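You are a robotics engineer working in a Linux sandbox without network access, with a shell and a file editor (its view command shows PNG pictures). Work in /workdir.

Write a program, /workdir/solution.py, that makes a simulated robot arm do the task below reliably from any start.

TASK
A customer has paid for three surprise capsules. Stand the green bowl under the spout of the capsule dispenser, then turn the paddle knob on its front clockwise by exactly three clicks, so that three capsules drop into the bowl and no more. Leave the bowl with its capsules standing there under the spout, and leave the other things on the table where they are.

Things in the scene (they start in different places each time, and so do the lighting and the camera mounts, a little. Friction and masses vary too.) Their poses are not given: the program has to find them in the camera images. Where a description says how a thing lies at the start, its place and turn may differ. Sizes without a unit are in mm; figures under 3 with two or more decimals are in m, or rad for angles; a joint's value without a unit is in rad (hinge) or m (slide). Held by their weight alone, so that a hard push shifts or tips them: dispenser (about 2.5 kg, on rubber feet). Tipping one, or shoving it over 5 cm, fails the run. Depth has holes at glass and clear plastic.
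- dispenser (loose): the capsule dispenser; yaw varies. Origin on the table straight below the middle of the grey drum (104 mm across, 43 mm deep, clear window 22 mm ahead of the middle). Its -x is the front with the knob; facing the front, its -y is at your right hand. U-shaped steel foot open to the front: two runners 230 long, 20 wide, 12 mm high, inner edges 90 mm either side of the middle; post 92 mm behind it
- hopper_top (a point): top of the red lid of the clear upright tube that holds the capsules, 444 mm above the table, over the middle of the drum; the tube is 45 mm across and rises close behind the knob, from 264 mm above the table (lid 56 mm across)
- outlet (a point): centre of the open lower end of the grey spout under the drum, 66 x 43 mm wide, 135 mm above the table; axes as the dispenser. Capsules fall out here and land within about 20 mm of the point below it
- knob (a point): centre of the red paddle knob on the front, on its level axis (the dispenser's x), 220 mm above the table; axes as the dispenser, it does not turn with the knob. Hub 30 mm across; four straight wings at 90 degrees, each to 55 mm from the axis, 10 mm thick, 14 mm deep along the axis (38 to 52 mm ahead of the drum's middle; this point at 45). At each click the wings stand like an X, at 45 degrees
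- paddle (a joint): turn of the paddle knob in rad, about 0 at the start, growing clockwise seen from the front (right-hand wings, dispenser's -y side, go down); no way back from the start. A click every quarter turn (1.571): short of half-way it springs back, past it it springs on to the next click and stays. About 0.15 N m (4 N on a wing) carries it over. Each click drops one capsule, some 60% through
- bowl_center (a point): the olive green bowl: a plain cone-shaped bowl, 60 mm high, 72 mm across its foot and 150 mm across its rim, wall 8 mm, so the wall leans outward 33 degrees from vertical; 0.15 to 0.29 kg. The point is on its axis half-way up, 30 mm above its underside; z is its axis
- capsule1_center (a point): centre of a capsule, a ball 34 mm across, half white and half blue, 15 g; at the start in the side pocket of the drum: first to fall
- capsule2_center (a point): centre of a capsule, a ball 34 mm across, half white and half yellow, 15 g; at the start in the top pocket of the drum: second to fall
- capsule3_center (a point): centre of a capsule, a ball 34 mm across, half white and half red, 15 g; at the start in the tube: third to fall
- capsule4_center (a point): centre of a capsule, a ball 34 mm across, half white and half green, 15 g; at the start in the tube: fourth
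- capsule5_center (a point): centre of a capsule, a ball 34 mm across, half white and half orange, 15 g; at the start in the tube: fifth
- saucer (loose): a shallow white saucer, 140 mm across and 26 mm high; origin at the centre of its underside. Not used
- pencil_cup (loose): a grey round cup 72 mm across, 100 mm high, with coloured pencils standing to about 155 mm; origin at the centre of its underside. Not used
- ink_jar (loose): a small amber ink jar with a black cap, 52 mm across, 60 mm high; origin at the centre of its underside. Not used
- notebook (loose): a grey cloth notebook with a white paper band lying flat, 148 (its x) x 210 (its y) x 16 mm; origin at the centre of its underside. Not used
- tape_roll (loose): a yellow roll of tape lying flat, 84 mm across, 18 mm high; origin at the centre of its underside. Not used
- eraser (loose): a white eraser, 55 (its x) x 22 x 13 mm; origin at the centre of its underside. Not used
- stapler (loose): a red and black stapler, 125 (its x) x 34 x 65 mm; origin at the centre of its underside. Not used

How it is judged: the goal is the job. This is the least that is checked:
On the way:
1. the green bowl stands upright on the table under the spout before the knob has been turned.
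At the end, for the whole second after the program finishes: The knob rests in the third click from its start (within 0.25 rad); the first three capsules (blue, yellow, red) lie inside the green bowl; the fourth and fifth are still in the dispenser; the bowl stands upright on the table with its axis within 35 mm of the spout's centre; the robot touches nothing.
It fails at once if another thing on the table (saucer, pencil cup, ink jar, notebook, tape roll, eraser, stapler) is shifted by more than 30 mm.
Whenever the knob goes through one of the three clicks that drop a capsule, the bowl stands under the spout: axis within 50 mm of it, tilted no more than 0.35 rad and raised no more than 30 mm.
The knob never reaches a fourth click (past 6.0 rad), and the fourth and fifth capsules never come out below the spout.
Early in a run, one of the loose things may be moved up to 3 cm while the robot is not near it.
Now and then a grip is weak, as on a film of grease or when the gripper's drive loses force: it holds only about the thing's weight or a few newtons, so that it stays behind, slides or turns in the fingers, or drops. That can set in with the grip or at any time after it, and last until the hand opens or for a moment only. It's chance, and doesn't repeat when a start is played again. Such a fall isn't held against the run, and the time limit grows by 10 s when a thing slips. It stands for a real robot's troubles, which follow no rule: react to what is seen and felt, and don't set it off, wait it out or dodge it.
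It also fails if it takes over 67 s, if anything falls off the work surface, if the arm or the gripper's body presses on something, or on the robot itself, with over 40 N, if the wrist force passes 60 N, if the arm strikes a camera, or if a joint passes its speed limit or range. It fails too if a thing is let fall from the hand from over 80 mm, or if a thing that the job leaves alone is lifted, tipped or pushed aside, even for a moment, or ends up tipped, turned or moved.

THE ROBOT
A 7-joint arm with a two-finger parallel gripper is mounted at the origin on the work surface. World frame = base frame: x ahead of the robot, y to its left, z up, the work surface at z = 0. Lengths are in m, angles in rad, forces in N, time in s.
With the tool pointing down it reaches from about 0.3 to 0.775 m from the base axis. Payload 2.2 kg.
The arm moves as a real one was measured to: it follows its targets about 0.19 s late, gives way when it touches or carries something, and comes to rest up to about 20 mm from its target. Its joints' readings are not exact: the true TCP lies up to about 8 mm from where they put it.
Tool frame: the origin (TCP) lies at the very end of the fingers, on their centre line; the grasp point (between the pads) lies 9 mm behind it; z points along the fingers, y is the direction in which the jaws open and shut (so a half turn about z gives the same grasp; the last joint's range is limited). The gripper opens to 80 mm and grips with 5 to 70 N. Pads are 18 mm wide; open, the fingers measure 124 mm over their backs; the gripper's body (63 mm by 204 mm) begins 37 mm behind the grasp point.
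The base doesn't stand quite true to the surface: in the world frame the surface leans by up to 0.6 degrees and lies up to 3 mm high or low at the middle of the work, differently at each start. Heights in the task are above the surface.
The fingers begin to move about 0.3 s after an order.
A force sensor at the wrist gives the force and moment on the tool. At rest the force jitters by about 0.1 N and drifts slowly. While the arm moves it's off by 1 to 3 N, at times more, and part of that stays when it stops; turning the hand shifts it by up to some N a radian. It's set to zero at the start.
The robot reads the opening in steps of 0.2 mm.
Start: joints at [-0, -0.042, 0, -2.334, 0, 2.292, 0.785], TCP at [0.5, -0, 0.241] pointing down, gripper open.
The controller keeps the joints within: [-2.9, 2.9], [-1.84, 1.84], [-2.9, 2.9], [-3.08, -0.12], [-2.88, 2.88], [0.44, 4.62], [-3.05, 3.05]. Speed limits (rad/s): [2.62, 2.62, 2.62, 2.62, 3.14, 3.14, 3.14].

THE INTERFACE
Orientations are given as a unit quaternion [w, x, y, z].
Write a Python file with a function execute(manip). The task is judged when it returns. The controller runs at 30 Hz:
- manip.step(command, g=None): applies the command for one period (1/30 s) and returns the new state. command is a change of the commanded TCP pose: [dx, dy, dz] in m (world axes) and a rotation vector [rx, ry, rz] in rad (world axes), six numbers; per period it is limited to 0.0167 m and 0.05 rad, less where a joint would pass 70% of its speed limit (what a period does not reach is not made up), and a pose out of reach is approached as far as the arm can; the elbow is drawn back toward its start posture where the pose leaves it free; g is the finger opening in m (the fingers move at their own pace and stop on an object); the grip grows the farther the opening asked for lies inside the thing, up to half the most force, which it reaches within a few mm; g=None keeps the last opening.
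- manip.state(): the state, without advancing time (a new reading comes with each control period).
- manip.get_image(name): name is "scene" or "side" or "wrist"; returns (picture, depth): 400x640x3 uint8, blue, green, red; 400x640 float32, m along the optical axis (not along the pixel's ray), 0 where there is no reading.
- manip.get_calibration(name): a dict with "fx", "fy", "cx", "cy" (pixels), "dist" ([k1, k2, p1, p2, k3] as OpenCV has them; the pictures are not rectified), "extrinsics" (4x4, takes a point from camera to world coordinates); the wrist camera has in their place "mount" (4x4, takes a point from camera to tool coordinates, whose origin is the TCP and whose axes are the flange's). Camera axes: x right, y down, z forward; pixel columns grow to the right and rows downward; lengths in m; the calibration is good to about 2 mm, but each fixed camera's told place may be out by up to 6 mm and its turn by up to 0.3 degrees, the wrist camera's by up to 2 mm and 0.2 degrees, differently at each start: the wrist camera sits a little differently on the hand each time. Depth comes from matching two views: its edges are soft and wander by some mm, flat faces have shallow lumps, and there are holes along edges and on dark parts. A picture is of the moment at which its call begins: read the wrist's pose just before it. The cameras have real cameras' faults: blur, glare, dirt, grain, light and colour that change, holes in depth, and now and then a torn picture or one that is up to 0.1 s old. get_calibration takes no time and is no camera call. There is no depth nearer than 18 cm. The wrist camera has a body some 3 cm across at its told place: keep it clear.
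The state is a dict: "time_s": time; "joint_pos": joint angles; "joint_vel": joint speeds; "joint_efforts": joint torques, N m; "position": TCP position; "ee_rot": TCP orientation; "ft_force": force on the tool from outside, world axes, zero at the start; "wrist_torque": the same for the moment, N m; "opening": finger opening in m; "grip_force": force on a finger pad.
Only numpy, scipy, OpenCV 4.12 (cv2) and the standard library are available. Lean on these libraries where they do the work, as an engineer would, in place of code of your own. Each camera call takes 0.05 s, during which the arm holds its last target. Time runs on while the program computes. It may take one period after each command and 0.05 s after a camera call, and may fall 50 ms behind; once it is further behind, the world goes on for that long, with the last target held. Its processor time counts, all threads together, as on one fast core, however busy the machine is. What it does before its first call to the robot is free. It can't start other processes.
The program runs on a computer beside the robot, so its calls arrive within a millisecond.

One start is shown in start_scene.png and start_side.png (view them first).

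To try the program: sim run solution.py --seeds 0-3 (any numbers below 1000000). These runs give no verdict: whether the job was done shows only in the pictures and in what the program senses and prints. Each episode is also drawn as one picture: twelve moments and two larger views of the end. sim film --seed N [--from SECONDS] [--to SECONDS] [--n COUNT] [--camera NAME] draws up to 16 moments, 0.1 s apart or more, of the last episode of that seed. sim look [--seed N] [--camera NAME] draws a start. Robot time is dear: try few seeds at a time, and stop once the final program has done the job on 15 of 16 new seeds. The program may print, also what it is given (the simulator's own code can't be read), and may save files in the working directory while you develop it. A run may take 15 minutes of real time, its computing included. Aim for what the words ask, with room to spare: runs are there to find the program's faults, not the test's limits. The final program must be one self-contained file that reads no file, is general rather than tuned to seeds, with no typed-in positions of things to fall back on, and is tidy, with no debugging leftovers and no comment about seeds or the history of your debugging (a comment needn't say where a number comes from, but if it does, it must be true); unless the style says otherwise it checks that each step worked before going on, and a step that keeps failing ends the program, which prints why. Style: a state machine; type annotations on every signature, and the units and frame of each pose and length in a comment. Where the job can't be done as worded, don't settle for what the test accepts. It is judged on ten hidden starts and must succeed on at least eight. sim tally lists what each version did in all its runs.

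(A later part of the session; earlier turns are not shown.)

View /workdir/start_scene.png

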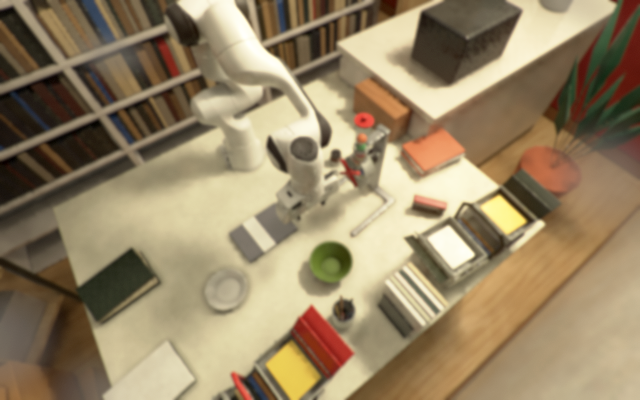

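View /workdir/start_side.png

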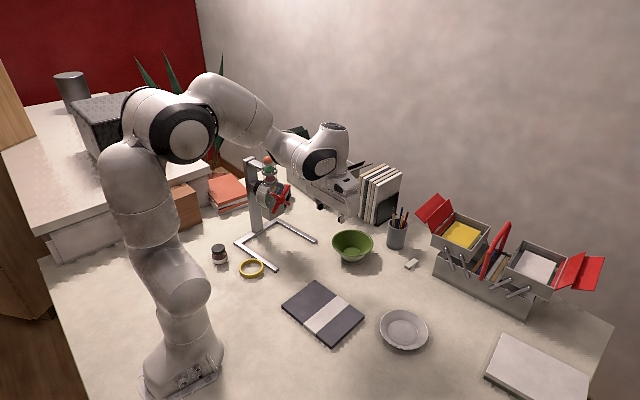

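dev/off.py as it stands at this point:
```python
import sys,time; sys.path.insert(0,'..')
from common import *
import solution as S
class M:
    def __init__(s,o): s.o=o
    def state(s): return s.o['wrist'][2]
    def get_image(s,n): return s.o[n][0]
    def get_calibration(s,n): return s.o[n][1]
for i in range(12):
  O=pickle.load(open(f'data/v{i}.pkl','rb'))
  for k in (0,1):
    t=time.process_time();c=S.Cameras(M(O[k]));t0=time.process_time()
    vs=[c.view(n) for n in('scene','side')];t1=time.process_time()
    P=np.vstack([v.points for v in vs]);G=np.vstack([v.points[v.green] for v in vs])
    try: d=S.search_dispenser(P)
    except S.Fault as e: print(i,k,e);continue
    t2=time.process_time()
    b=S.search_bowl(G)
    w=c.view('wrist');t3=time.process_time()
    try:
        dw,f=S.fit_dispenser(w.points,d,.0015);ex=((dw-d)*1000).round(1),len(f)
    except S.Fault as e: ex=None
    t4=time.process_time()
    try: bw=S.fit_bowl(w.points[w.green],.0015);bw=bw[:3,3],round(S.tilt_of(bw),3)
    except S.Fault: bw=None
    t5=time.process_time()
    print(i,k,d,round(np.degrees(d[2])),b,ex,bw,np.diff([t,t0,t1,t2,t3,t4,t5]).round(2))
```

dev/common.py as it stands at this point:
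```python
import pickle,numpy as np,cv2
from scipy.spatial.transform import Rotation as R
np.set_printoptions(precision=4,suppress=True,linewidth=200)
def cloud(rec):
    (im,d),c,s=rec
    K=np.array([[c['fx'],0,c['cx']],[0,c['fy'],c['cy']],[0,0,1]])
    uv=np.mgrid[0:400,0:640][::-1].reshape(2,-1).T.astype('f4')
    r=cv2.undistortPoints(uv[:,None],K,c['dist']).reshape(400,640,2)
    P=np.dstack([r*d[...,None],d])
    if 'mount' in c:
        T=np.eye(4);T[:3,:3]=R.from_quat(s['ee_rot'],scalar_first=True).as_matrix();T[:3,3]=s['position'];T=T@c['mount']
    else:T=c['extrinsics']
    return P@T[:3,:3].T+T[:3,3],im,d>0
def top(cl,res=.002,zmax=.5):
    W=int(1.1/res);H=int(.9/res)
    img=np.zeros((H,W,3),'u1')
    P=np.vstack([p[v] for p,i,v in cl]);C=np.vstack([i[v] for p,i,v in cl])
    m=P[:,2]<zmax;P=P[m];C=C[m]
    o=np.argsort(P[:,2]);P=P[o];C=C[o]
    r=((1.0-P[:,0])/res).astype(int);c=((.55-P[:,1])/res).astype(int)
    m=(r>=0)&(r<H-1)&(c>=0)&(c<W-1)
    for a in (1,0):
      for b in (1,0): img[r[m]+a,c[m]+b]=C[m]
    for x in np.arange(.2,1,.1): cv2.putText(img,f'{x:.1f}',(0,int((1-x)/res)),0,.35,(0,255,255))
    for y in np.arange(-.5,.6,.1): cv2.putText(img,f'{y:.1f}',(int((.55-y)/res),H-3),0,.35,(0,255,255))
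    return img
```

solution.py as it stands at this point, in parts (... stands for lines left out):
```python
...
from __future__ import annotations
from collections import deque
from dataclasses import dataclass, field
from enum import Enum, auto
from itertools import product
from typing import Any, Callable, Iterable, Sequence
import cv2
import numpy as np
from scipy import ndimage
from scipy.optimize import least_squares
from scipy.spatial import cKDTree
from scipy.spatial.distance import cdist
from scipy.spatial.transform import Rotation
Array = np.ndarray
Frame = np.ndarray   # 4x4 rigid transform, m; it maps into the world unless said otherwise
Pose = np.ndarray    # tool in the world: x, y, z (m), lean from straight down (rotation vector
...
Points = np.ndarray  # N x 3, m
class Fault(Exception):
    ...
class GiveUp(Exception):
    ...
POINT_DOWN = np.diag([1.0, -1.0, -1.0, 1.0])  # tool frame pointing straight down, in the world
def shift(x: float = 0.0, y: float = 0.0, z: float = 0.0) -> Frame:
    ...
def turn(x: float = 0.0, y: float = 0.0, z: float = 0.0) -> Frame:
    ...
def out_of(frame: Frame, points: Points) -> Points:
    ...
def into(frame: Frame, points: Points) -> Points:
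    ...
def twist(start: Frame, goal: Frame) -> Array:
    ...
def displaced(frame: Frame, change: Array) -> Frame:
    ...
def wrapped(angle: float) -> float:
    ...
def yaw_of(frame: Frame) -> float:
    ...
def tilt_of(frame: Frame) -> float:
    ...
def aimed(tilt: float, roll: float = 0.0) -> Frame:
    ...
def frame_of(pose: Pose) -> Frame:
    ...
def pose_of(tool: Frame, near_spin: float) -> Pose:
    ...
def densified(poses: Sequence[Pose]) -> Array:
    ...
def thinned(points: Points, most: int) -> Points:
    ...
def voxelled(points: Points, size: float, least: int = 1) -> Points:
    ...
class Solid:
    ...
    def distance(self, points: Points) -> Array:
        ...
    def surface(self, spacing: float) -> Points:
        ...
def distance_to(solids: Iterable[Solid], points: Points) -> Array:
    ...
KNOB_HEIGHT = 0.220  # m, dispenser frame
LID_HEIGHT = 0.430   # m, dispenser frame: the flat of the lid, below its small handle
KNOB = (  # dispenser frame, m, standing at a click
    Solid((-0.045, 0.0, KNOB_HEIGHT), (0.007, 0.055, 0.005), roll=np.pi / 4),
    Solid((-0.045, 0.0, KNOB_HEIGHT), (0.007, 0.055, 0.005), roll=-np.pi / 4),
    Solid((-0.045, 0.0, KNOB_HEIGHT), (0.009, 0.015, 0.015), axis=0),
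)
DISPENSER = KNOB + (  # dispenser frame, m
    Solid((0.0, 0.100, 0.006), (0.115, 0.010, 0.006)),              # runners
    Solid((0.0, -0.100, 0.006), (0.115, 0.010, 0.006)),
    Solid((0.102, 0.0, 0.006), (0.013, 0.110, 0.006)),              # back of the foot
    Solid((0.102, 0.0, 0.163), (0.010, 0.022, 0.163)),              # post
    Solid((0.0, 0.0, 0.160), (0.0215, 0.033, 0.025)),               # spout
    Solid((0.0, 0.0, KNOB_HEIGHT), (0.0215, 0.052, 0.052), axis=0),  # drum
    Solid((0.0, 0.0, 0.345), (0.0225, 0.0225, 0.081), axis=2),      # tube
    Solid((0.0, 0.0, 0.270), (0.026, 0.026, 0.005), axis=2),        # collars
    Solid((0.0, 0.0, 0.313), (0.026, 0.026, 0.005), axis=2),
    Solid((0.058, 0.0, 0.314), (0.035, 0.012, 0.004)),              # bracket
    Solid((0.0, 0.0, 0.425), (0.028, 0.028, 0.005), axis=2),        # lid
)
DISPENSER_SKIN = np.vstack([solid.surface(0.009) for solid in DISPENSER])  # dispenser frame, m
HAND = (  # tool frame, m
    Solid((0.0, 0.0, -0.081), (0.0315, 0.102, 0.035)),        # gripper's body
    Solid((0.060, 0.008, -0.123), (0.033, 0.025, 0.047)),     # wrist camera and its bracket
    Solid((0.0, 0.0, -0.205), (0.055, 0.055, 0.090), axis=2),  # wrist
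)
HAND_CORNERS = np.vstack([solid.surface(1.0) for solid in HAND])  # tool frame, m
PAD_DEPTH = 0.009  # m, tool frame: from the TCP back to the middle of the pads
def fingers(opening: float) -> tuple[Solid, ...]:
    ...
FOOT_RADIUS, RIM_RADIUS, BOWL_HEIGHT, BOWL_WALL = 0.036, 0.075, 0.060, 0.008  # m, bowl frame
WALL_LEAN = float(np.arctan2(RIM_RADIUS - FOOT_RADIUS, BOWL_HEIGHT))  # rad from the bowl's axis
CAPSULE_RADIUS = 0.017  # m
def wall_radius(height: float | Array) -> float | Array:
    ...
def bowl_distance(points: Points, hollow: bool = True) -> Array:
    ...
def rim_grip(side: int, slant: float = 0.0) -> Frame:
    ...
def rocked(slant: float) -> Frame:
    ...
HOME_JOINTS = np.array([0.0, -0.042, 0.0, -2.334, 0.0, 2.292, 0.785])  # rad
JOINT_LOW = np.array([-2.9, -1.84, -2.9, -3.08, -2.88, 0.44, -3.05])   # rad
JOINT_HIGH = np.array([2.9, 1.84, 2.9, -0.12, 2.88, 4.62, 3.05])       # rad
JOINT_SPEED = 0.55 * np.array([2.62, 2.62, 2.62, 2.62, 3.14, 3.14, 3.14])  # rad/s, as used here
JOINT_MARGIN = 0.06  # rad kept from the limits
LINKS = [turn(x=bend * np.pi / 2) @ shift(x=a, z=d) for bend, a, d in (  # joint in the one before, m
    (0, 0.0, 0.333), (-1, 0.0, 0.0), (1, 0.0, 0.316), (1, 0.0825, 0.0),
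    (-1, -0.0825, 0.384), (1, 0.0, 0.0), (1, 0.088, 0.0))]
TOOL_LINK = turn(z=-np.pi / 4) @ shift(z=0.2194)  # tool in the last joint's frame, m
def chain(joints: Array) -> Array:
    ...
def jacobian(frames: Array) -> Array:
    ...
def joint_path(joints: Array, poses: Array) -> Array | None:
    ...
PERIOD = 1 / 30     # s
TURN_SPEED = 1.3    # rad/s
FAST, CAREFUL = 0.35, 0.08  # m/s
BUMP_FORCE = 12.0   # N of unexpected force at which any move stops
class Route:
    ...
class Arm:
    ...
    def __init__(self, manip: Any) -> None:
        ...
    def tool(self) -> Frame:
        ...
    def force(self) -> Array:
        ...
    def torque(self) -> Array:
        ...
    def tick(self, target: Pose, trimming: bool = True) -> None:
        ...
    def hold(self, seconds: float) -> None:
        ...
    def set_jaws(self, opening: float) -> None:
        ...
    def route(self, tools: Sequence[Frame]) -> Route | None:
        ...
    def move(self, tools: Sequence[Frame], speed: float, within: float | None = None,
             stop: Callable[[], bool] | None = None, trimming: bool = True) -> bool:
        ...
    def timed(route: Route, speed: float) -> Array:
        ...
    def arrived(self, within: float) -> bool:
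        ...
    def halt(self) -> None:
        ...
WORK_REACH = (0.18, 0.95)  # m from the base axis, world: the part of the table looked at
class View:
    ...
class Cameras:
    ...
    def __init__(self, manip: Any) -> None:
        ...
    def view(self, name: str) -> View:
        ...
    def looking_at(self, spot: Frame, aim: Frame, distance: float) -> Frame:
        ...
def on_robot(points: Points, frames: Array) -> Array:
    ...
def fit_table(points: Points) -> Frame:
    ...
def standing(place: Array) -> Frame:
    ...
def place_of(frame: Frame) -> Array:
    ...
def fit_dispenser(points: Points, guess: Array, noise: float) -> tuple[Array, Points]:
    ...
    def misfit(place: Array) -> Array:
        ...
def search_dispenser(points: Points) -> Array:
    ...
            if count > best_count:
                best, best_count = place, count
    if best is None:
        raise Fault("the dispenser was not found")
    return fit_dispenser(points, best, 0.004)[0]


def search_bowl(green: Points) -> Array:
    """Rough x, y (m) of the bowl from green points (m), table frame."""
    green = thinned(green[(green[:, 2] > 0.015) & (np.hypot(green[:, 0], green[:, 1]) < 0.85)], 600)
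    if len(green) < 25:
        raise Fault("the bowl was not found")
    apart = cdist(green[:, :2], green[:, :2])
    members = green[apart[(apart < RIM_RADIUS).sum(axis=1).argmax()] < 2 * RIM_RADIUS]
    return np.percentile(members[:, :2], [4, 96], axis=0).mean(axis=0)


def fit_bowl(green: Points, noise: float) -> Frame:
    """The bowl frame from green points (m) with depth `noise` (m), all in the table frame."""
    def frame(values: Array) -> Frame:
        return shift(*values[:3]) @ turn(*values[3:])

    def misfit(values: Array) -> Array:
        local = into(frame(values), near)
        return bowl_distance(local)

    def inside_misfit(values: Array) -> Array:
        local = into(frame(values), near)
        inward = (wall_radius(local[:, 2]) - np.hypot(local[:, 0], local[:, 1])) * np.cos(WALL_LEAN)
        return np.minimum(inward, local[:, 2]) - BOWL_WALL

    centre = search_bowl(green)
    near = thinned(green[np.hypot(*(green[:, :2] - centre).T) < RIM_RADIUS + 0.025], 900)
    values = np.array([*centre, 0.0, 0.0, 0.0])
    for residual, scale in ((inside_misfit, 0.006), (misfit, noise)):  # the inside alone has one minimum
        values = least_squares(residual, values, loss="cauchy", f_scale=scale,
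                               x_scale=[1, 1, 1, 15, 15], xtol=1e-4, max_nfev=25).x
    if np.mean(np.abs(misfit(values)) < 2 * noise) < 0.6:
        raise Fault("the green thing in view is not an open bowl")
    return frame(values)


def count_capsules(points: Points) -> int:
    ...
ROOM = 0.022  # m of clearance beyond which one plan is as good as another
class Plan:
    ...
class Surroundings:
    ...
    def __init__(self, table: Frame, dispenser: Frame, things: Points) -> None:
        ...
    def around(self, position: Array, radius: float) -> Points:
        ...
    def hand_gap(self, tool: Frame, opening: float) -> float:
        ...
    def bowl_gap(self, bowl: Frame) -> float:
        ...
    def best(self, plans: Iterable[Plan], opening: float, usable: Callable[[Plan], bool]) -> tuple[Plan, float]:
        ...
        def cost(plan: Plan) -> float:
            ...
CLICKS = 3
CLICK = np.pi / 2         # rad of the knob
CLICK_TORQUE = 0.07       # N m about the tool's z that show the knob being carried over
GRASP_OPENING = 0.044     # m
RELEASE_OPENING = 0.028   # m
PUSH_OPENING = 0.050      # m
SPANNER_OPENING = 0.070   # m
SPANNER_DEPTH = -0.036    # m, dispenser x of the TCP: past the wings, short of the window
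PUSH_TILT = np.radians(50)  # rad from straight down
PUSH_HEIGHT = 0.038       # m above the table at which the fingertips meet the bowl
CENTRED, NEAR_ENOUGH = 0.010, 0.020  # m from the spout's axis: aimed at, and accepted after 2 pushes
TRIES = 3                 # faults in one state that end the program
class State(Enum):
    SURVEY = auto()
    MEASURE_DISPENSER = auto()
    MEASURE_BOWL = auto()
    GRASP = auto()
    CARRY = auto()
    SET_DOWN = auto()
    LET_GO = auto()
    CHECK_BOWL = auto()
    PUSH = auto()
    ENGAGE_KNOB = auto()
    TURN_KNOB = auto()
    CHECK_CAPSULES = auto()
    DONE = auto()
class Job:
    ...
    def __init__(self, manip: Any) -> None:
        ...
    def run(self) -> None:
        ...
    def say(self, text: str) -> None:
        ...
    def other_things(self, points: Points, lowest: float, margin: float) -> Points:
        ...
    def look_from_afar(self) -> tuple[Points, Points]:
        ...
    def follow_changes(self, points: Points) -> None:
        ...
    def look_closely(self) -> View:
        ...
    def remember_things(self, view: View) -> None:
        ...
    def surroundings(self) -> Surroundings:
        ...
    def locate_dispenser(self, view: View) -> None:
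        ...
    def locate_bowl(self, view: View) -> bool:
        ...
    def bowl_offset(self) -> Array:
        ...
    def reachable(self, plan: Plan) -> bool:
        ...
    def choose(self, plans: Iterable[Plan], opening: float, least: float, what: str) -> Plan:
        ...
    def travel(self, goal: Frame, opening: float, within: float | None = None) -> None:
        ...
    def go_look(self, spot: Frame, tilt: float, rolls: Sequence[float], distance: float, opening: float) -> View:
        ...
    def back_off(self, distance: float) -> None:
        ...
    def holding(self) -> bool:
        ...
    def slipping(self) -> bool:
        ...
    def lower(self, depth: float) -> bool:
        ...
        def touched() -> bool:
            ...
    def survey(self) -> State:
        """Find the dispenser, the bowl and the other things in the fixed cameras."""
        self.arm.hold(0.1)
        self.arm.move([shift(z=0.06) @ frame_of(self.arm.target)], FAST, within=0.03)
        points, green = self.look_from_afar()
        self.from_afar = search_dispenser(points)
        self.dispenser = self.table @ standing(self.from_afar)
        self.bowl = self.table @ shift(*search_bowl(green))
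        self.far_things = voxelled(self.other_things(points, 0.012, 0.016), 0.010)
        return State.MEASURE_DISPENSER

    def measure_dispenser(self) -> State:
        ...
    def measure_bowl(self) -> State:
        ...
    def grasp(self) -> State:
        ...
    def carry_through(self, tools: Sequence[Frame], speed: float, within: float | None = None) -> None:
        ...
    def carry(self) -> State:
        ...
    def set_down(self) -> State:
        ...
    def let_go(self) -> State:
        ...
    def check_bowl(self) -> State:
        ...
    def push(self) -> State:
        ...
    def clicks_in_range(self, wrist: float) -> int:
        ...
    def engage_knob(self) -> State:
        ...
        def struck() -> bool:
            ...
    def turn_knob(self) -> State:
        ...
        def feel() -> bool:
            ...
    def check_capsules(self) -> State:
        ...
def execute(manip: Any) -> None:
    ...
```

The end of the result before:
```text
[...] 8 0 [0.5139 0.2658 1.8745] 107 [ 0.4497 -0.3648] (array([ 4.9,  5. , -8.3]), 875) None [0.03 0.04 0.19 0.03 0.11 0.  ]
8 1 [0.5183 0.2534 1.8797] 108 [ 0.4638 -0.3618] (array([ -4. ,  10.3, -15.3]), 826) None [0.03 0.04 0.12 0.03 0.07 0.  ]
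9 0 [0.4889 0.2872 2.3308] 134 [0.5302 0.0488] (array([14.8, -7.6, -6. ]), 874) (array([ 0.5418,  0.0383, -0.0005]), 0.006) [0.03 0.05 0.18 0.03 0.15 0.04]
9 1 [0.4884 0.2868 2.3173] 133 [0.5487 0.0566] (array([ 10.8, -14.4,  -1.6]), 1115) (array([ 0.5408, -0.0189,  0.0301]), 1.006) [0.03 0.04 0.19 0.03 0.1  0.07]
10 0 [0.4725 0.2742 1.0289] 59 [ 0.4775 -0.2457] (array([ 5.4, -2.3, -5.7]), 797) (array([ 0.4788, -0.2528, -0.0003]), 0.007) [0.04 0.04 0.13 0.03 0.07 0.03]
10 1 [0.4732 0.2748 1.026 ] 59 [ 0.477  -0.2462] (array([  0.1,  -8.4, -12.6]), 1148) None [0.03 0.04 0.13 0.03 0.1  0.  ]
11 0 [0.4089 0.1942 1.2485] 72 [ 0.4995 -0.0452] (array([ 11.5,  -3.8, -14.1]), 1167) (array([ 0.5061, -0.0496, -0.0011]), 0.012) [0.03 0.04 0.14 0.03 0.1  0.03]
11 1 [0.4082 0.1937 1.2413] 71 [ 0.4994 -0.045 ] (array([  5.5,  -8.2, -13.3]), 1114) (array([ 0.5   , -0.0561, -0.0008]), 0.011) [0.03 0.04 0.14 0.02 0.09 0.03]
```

```bash
cd /workdir; python3 - <<'E'
s=open('solution.py').read()
a=s.index('def search_bowl');b=s.index('def fit_bowl')
s=s[:a]+'''def search_bowl(green: Points) -> Array:
    """Rough x, y (m) of the bowl: green points (m) vote for the axis of a cone, table frame."""
    wall = thinned(voxelled(green[green[:, 2] > 0.015], 0.005), 2500)
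    radius = wall_radius(np.minimum(wall[:, 2], BOWL_HEIGHT)) - BOWL_WALL
    ring = np.exp(1j * np.linspace(0.0, 2 * np.pi, 60, endpoint=False))
    axes = ((wall[:, 0] + 1j * wall[:, 1])[:, None] + radius[:, None] * ring).ravel()
    edges = np.arange(-0.9, 0.9, 0.005)  # m
    votes = ndimage.uniform_filter(np.histogram2d(axes.real, axes.imag, (edges, edges))[0], 3)
    votes -= ndimage.uniform_filter(votes, 13)  # a flat green thing spreads its votes evenly
    if votes.max() < 5:
        raise Fault("the bowl was not found")
    return edges[list(np.unravel_index(votes.argmax(), votes.shape))] + 0.0025


'''+s[b:]
s=s.replace('''        local = into(frame(values), near)
        return bowl_distance(local)
''','''        return bowl_distance(into(frame(values), near))
''')
s=s.replace('''        self.arm.hold(0.1)
        self.arm.move([shift(z=0.06) @ frame_of(self.arm.target)], FAST, within=0.03)
''','''        self.arm.hold(0.1)
''')
open('solution.py','w').write(s)
E
cd dev; OMP_NUM_THREADS=1 OPENBLAS_NUM_THREADS=1 python3 off.py | cut -c1-190
cat > rec.py <<'E'


# ---- development recorder
import pickle, traceback
_execute = execute
class _Rec:
    def __init__(s, m): s.m=m; s.log=[]; s.img=[]; s.job=None; s.says=[]
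    def state(s): return s.m.state()
    def get_calibration(s,n): return s.m.get_calibration(n)
    def get_image(s,n):
        st=s.m.state(); r=s.m.get_image(n); s.img.append((n,(r,s.m.get_calibration(n),st))); return r
    def step(s,c,g=None):
        st=s.m.step(c,g); a=s.job.arm
        s.log.append((np.array(c),g,st,a.target.copy(),a.trim.copy(),s.job.dispenser,s.job.bowl)); return st
def execute(manip):
    r=_Rec(manip); job=Job(r); r.job=job
    say=job.say
    def say2(t): r.says.append((job.arm.state['time_s'],t)); say(t)
    job.say=say2
    if 'HOOK' in globals(): HOOK(job,r)
    try: job.run(); job.say('DONE')
    except GiveUp as e: job.say(f'stopped {e}')
    except Exception: print(traceback.format_exc())
    finally:
        k=int(abs(manip.get_calibration('scene')['extrinsics'][0,3])*1e6)%10000
        print('disp',place_of(job.dispenser).round(3),'file',k)
        pickle.dump(dict(log=r.log,img=r.img,says=r.says,near=job.near_things,far=job.far_things),open(f'/workdir/dev/data/r_{k}.pkl','wb'))
E
cat > go.sh <<'E'
cd /workdir; cat solution.py dev/rec.py $2 > dev/run.py; sim run dev/run.py --seeds $1
E
time sh go.sh 0
```

```text
0 0 [0.4733 0.2885 1.7203] 99 [0.4725 0.0525] (array([ 9.3, -1. , -6.9]), 1175) (array([ 0.4833,  0.0512, -0.0011]), 0.012) [0.04 0.06 0.15 0.04 0.08 0.03]
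0 1 [0.474  0.2879 1.7319] 99 [0.4725 0.0525] (array([  4.2,  -6. , -23.1]), 933) (array([ 0.4773,  0.0459, -0.0008]), 0.008) [0.03 0.05 0.13 0.03 0.1  0.03]
1 0 [0.4607 0.1795 1.1477] 66 [ 0.4675 -0.3725] (array([ 8.2, -0.2,  7.7]), 934) None [0.04 0.05 0.16 0.04 0.1  0.  ]
1 1 [0.4614 0.1795 1.1552] 66 [ 0.4675 -0.3725] (array([ 1.1, -5.9, -5.4]), 887) None [0.03 0.05 0.17 0.03 0.09 0.  ]
2 0 [0.6098 0.1212 1.1544] 66 [ 0.4975 -0.1875] (array([ 8.7, -8.7, -3.8]), 959) (array([ 0.4972, -0.195 , -0.0006]), 0.012) [0.05 0.04 0.16 0.03 0.08 0.04]
2 1 [0.6115 0.1209 1.1654] 67 [ 0.5125 -0.1775] (array([  0. , -16.6, -12.8]), 480) (array([ 0.5058, -0.1901,  0.0009]), 0.024) [0.03 0.04 0.14 0.03 0.06 0.03]
3 0 [0.4826 0.1732 1.5624] 90 [ 0.5875 -0.4075] (array([ 4.5, -1.7, 15.6]), 995) None [0.03 0.04 0.16 0.04 0.11 0.  ]
3 1 [0.483  0.1733 1.5668] 90 [ 0.5875 -0.4075] (array([-0.9, -8.3, 12.6]), 1147) None [0.03 0.05 0.18 0.03 0.11 0.  ]
4 0 [0.5889 0.2115 1.2931] 74 [ 0.4275 -0.2625] (array([12.6, -2.1, -1.3]), 931) (array([ 0.4364, -0.2667, -0.0001]), 0.013) [0.03 0.04 0.13 0.03 0.09 0.03]
4 1 [0.5886 0.2117 1.2815] 73 [ 0.4275 -0.2625] (array([ 7.5, -8.2, 11.3]), 541) None [0.03 0.04 0.15 0.03 0.11 0.  ]
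5 0 [0.5166 0.2043 1.6782] 96 [ 0.6025 -0.1425] (array([ 10.1,  -2.3, -11.4]), 615) (array([ 0.6074, -0.1457, -0.0002]), 0.01) [0.03 0.05 0.14 0.03 0.06 0.04]
5 1 [0.5161 0.2036 1.6701] 96 [ 0.5975 -0.1425] (array([  6.1,  -6.6, -12.8]), 1100) None [0.03 0.05 0.14 0.03 0.09 0.07]
6 0 [0.476  0.2284 1.361 ] 78 [ 0.5575 -0.2475] (array([ 4.9, -3.5, -3.6]), 1035) (array([ 0.5601, -0.2512, -0.0001]), 0.004) [0.03 0.04 0.14 0.03 0.07 0.03]
6 1 [0.4764 0.2278 1.3611] 78 [ 0.5575 -0.2475] (array([-0.5, -9.5, -4.3]), 873) None [0.03 0.04 0.15 0.03 0.09 0.  ]
7 0 [0.5163 0.3418 1.5735] 90 [ 0.5875 -0.0025] (array([  10.4, -139.3,  -22.2]), 398) (array([ 0.5963, -0.0093, -0.0004]), 0.005) [0.03 0.05 0.16 0.04 0.16 0.04]
7 1 [0.5155 0.3265 1.611 ] 92 [ 0.5875 -0.0025] (array([  6.4,   4.5, -16. ]), 808) (array([ 0.5912, -0.0155,  0.0012]), 0.025) [0.03 0.05 0.22 0.03 0.12 0.05]
8 0 [0.5139 0.2658 1.8745] 107 [ 0.4475 -0.3625] (array([ 4.9,  5. , -8.3]), 875) None [0.03 0.05 0.25 0.04 0.14 0.  ]
8 1 [0.5183 0.2534 1.8797] 108 [ 0.4625 -0.3625] (array([ -4. ,  10.3, -15.3]), 826) None [0.03 0.05 0.17 0.03 0.1  0.  ]
9 0 [0.4889 0.2872 2.3308] 134 [0.5325 0.0475] (array([14.8, -7.6, -6. ]), 874) (array([ 0.5418,  0.0383, -0.0005]), 0.006) [0.04 0.05 0.18 0.03 0.13 0.04]
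9 1 [0.4884 0.2868 2.3173] 133 [0.5475 0.0525] (array([ 10.8, -14.4,  -1.6]), 1115) (array([0.5577, 0.0347, 0.0002]), 0.029) [0.03 0.04 0.16 0.03 0.09 0.03]
10 0 [0.4725 0.2742 1.0289] 59 [ 0.4775 -0.2475] (array([ 5.4, -2.3, -5.7]), 797) (array([ 0.4788, -0.2528, -0.0003]), 0.007) [0.03 0.04 0.14 0.03 0.08 0.03]
10 1 [0.4732 0.2748 1.026 ] 59 [ 0.4775 -0.2475] (array([  0.1,  -8.4, -12.6]), 1148) None [0.03 0.04 0.12 0.03 0.09 0.  ]
11 0 [0.4089 0.1942 1.2485] 72 [ 0.4975 -0.0475] (array([ 11.5,  -3.8, -14.1]), 1167) (array([ 0.5061, -0.0496, -0.0011]), 0.012) [0.04 0.04 0.14 0.03 0.11 0.03]
11 1 [0.4082 0.1937 1.2413] 71 [ 0.4975 -0.0475] (array([  5.5,  -8.2, -13.3]), 1114) (array([ 0.5   , -0.0561, -0.0008]), 0.011) [0.03 0.04 0.15 0.03 0.09 0.03]
seed 0: ran (38.42 s, 0.67 s of it while the program computed)
  peaks (forces smoothed over 0.04 s; joint_speed as a share of its limit): {'wrist_N': 7.51, 'joint_speed': 0.45}
  printed:
      0.0 s  SURVEY
      0.1 s  MEASURE_DISPENSER
      1.9 s  MEASURE_BOWL
      3.6 s  GRASP
      7.8 s  CARRY
     10.5 s  SET_DOWN
     14.4 s  CHECK_BOWL
     16.6 s    the bowl is 83 mm short of the spout and 5 mm to its left
     16.6 s  PUSH
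     21.6 s  CHECK_BOWL
     23.0 s    the bowl is 10 mm short of the spout and 1 mm to its left
     23.0 s  ENGAGE_KNOB
     27.1 s  TURN_KNOB
     28.8 s    quarter turn against 0.19 N m
     30.5 s    quarter turn against 0.26 N m
     32.3 s    quarter turn against 0.21 N m
     33.0 s  CHECK_CAPSULES
     37.0 s    3 clicks felt, 3 capsules in the bowl, 10 mm off the spout
     37.0 s  DONE
    disp [0.48  0.286 1.706] file 1454
seed 0 drawn, picture: /workdir/pics/film_15_0.png
1 run

real	2m11.903s
user	0m0.065s
sys	0m0.029s
```

View /workdir/pics/film_15_0.png

```bash
cd /workdir/dev; cat > plot.py <<'E'
import sys; sys.path.insert(0,'..')
from common import *
import solution as S
def load(k): return pickle.load(open(f'data/r_{k}.pkl','rb'))
def plot(k,t0=0,t1=99,W=1800):
    o=load(k);L=[l for l in o['log'] if t0<=l[2]['time_s']<=t1]
    t=np.array([l[2]['time_s'] for l in L]);T=np.array([l[3] for l in L]);g=lambda n:np.array([l[2][n] for l in L])
    D=o['log'][-1][5]
    lag=np.array([np.interp(t-.18,t,T[:,i]) for i in range(3)]).T
    tq=np.array([R.from_quat(l[2]['ee_rot'],scalar_first=True).inv().apply(l[2]['wrist_torque']) for l in L])
    ser=[('tcp in D mm',S.into(D,g('position'))*1e3,None),('lag err mm (D)',(g('position')-lag)@D[:3,:3]*1e3,15),('trim mm',np.array([l[4][:3] for l in L])*1e3,None),('force D',g('ft_force')@D[:3,:3],None),('torque tool',tq,None),('open mm, grip N',np.c_[g('opening')*1e3,g('grip_force')],None),('q',g('joint_pos'),None)]
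    cols=[(0,0,255),(0,160,0),(255,0,0),(0,160,200),(200,0,200),(200,160,0),(0,0,0)];H=190;out=[]
    X=lambda a:(50+(a-t[0])/(t[-1]-t[0])*(W-60))
    for n,y,lim in ser:
        im=np.full((H,W,3),255,'u1');lo,hi=(-lim,lim) if lim else (y.min(),y.max())
        Y=lambda v:H-8-(v-lo)/(hi-lo+1e-9)*(H-16)
        for v in np.linspace(lo,hi,7): cv2.line(im,(50,int(Y(v))),(W,int(Y(v))),(225,)*3);cv2.putText(im,f'{v:.2f}',(0,int(Y(v))+4),0,.38,(0,0,0))
        for ts,tx in o['says']:
            if tx[0]!=' ': cv2.line(im,(int(X(ts)),0),(int(X(ts)),H),(170,)*3); cv2.putText(im,f'{tx[:9]} {ts:.1f}',(int(X(ts)),H-2),0,.35,(90,90,90))
        for i in range(y.shape[1]): cv2.polylines(im,[np.c_[X(t),Y(y[:,i])].astype('i4')],False,cols[i],1,cv2.LINE_AA)
        cv2.putText(im,n,(60,14),0,.5,(0,0,0));out.append(im)
    cv2.imwrite('../m.png',np.vstack(out))
    w=[r[0][0] for n,r in o['img'] if n=='wrist'];w+=[w[0]*0]*(-len(w)%3)
    cv2.imwrite('../m2.png',np.vstack([np.hstack(w[i:i+3]) for i in range(0,len(w),3)]))
if __name__=='__main__': plot(sys.argv[1],*map(float,sys.argv[2:]))
E
python3 plot.py 1454
```

View /workdir/m.png

View /workdir/m2.png

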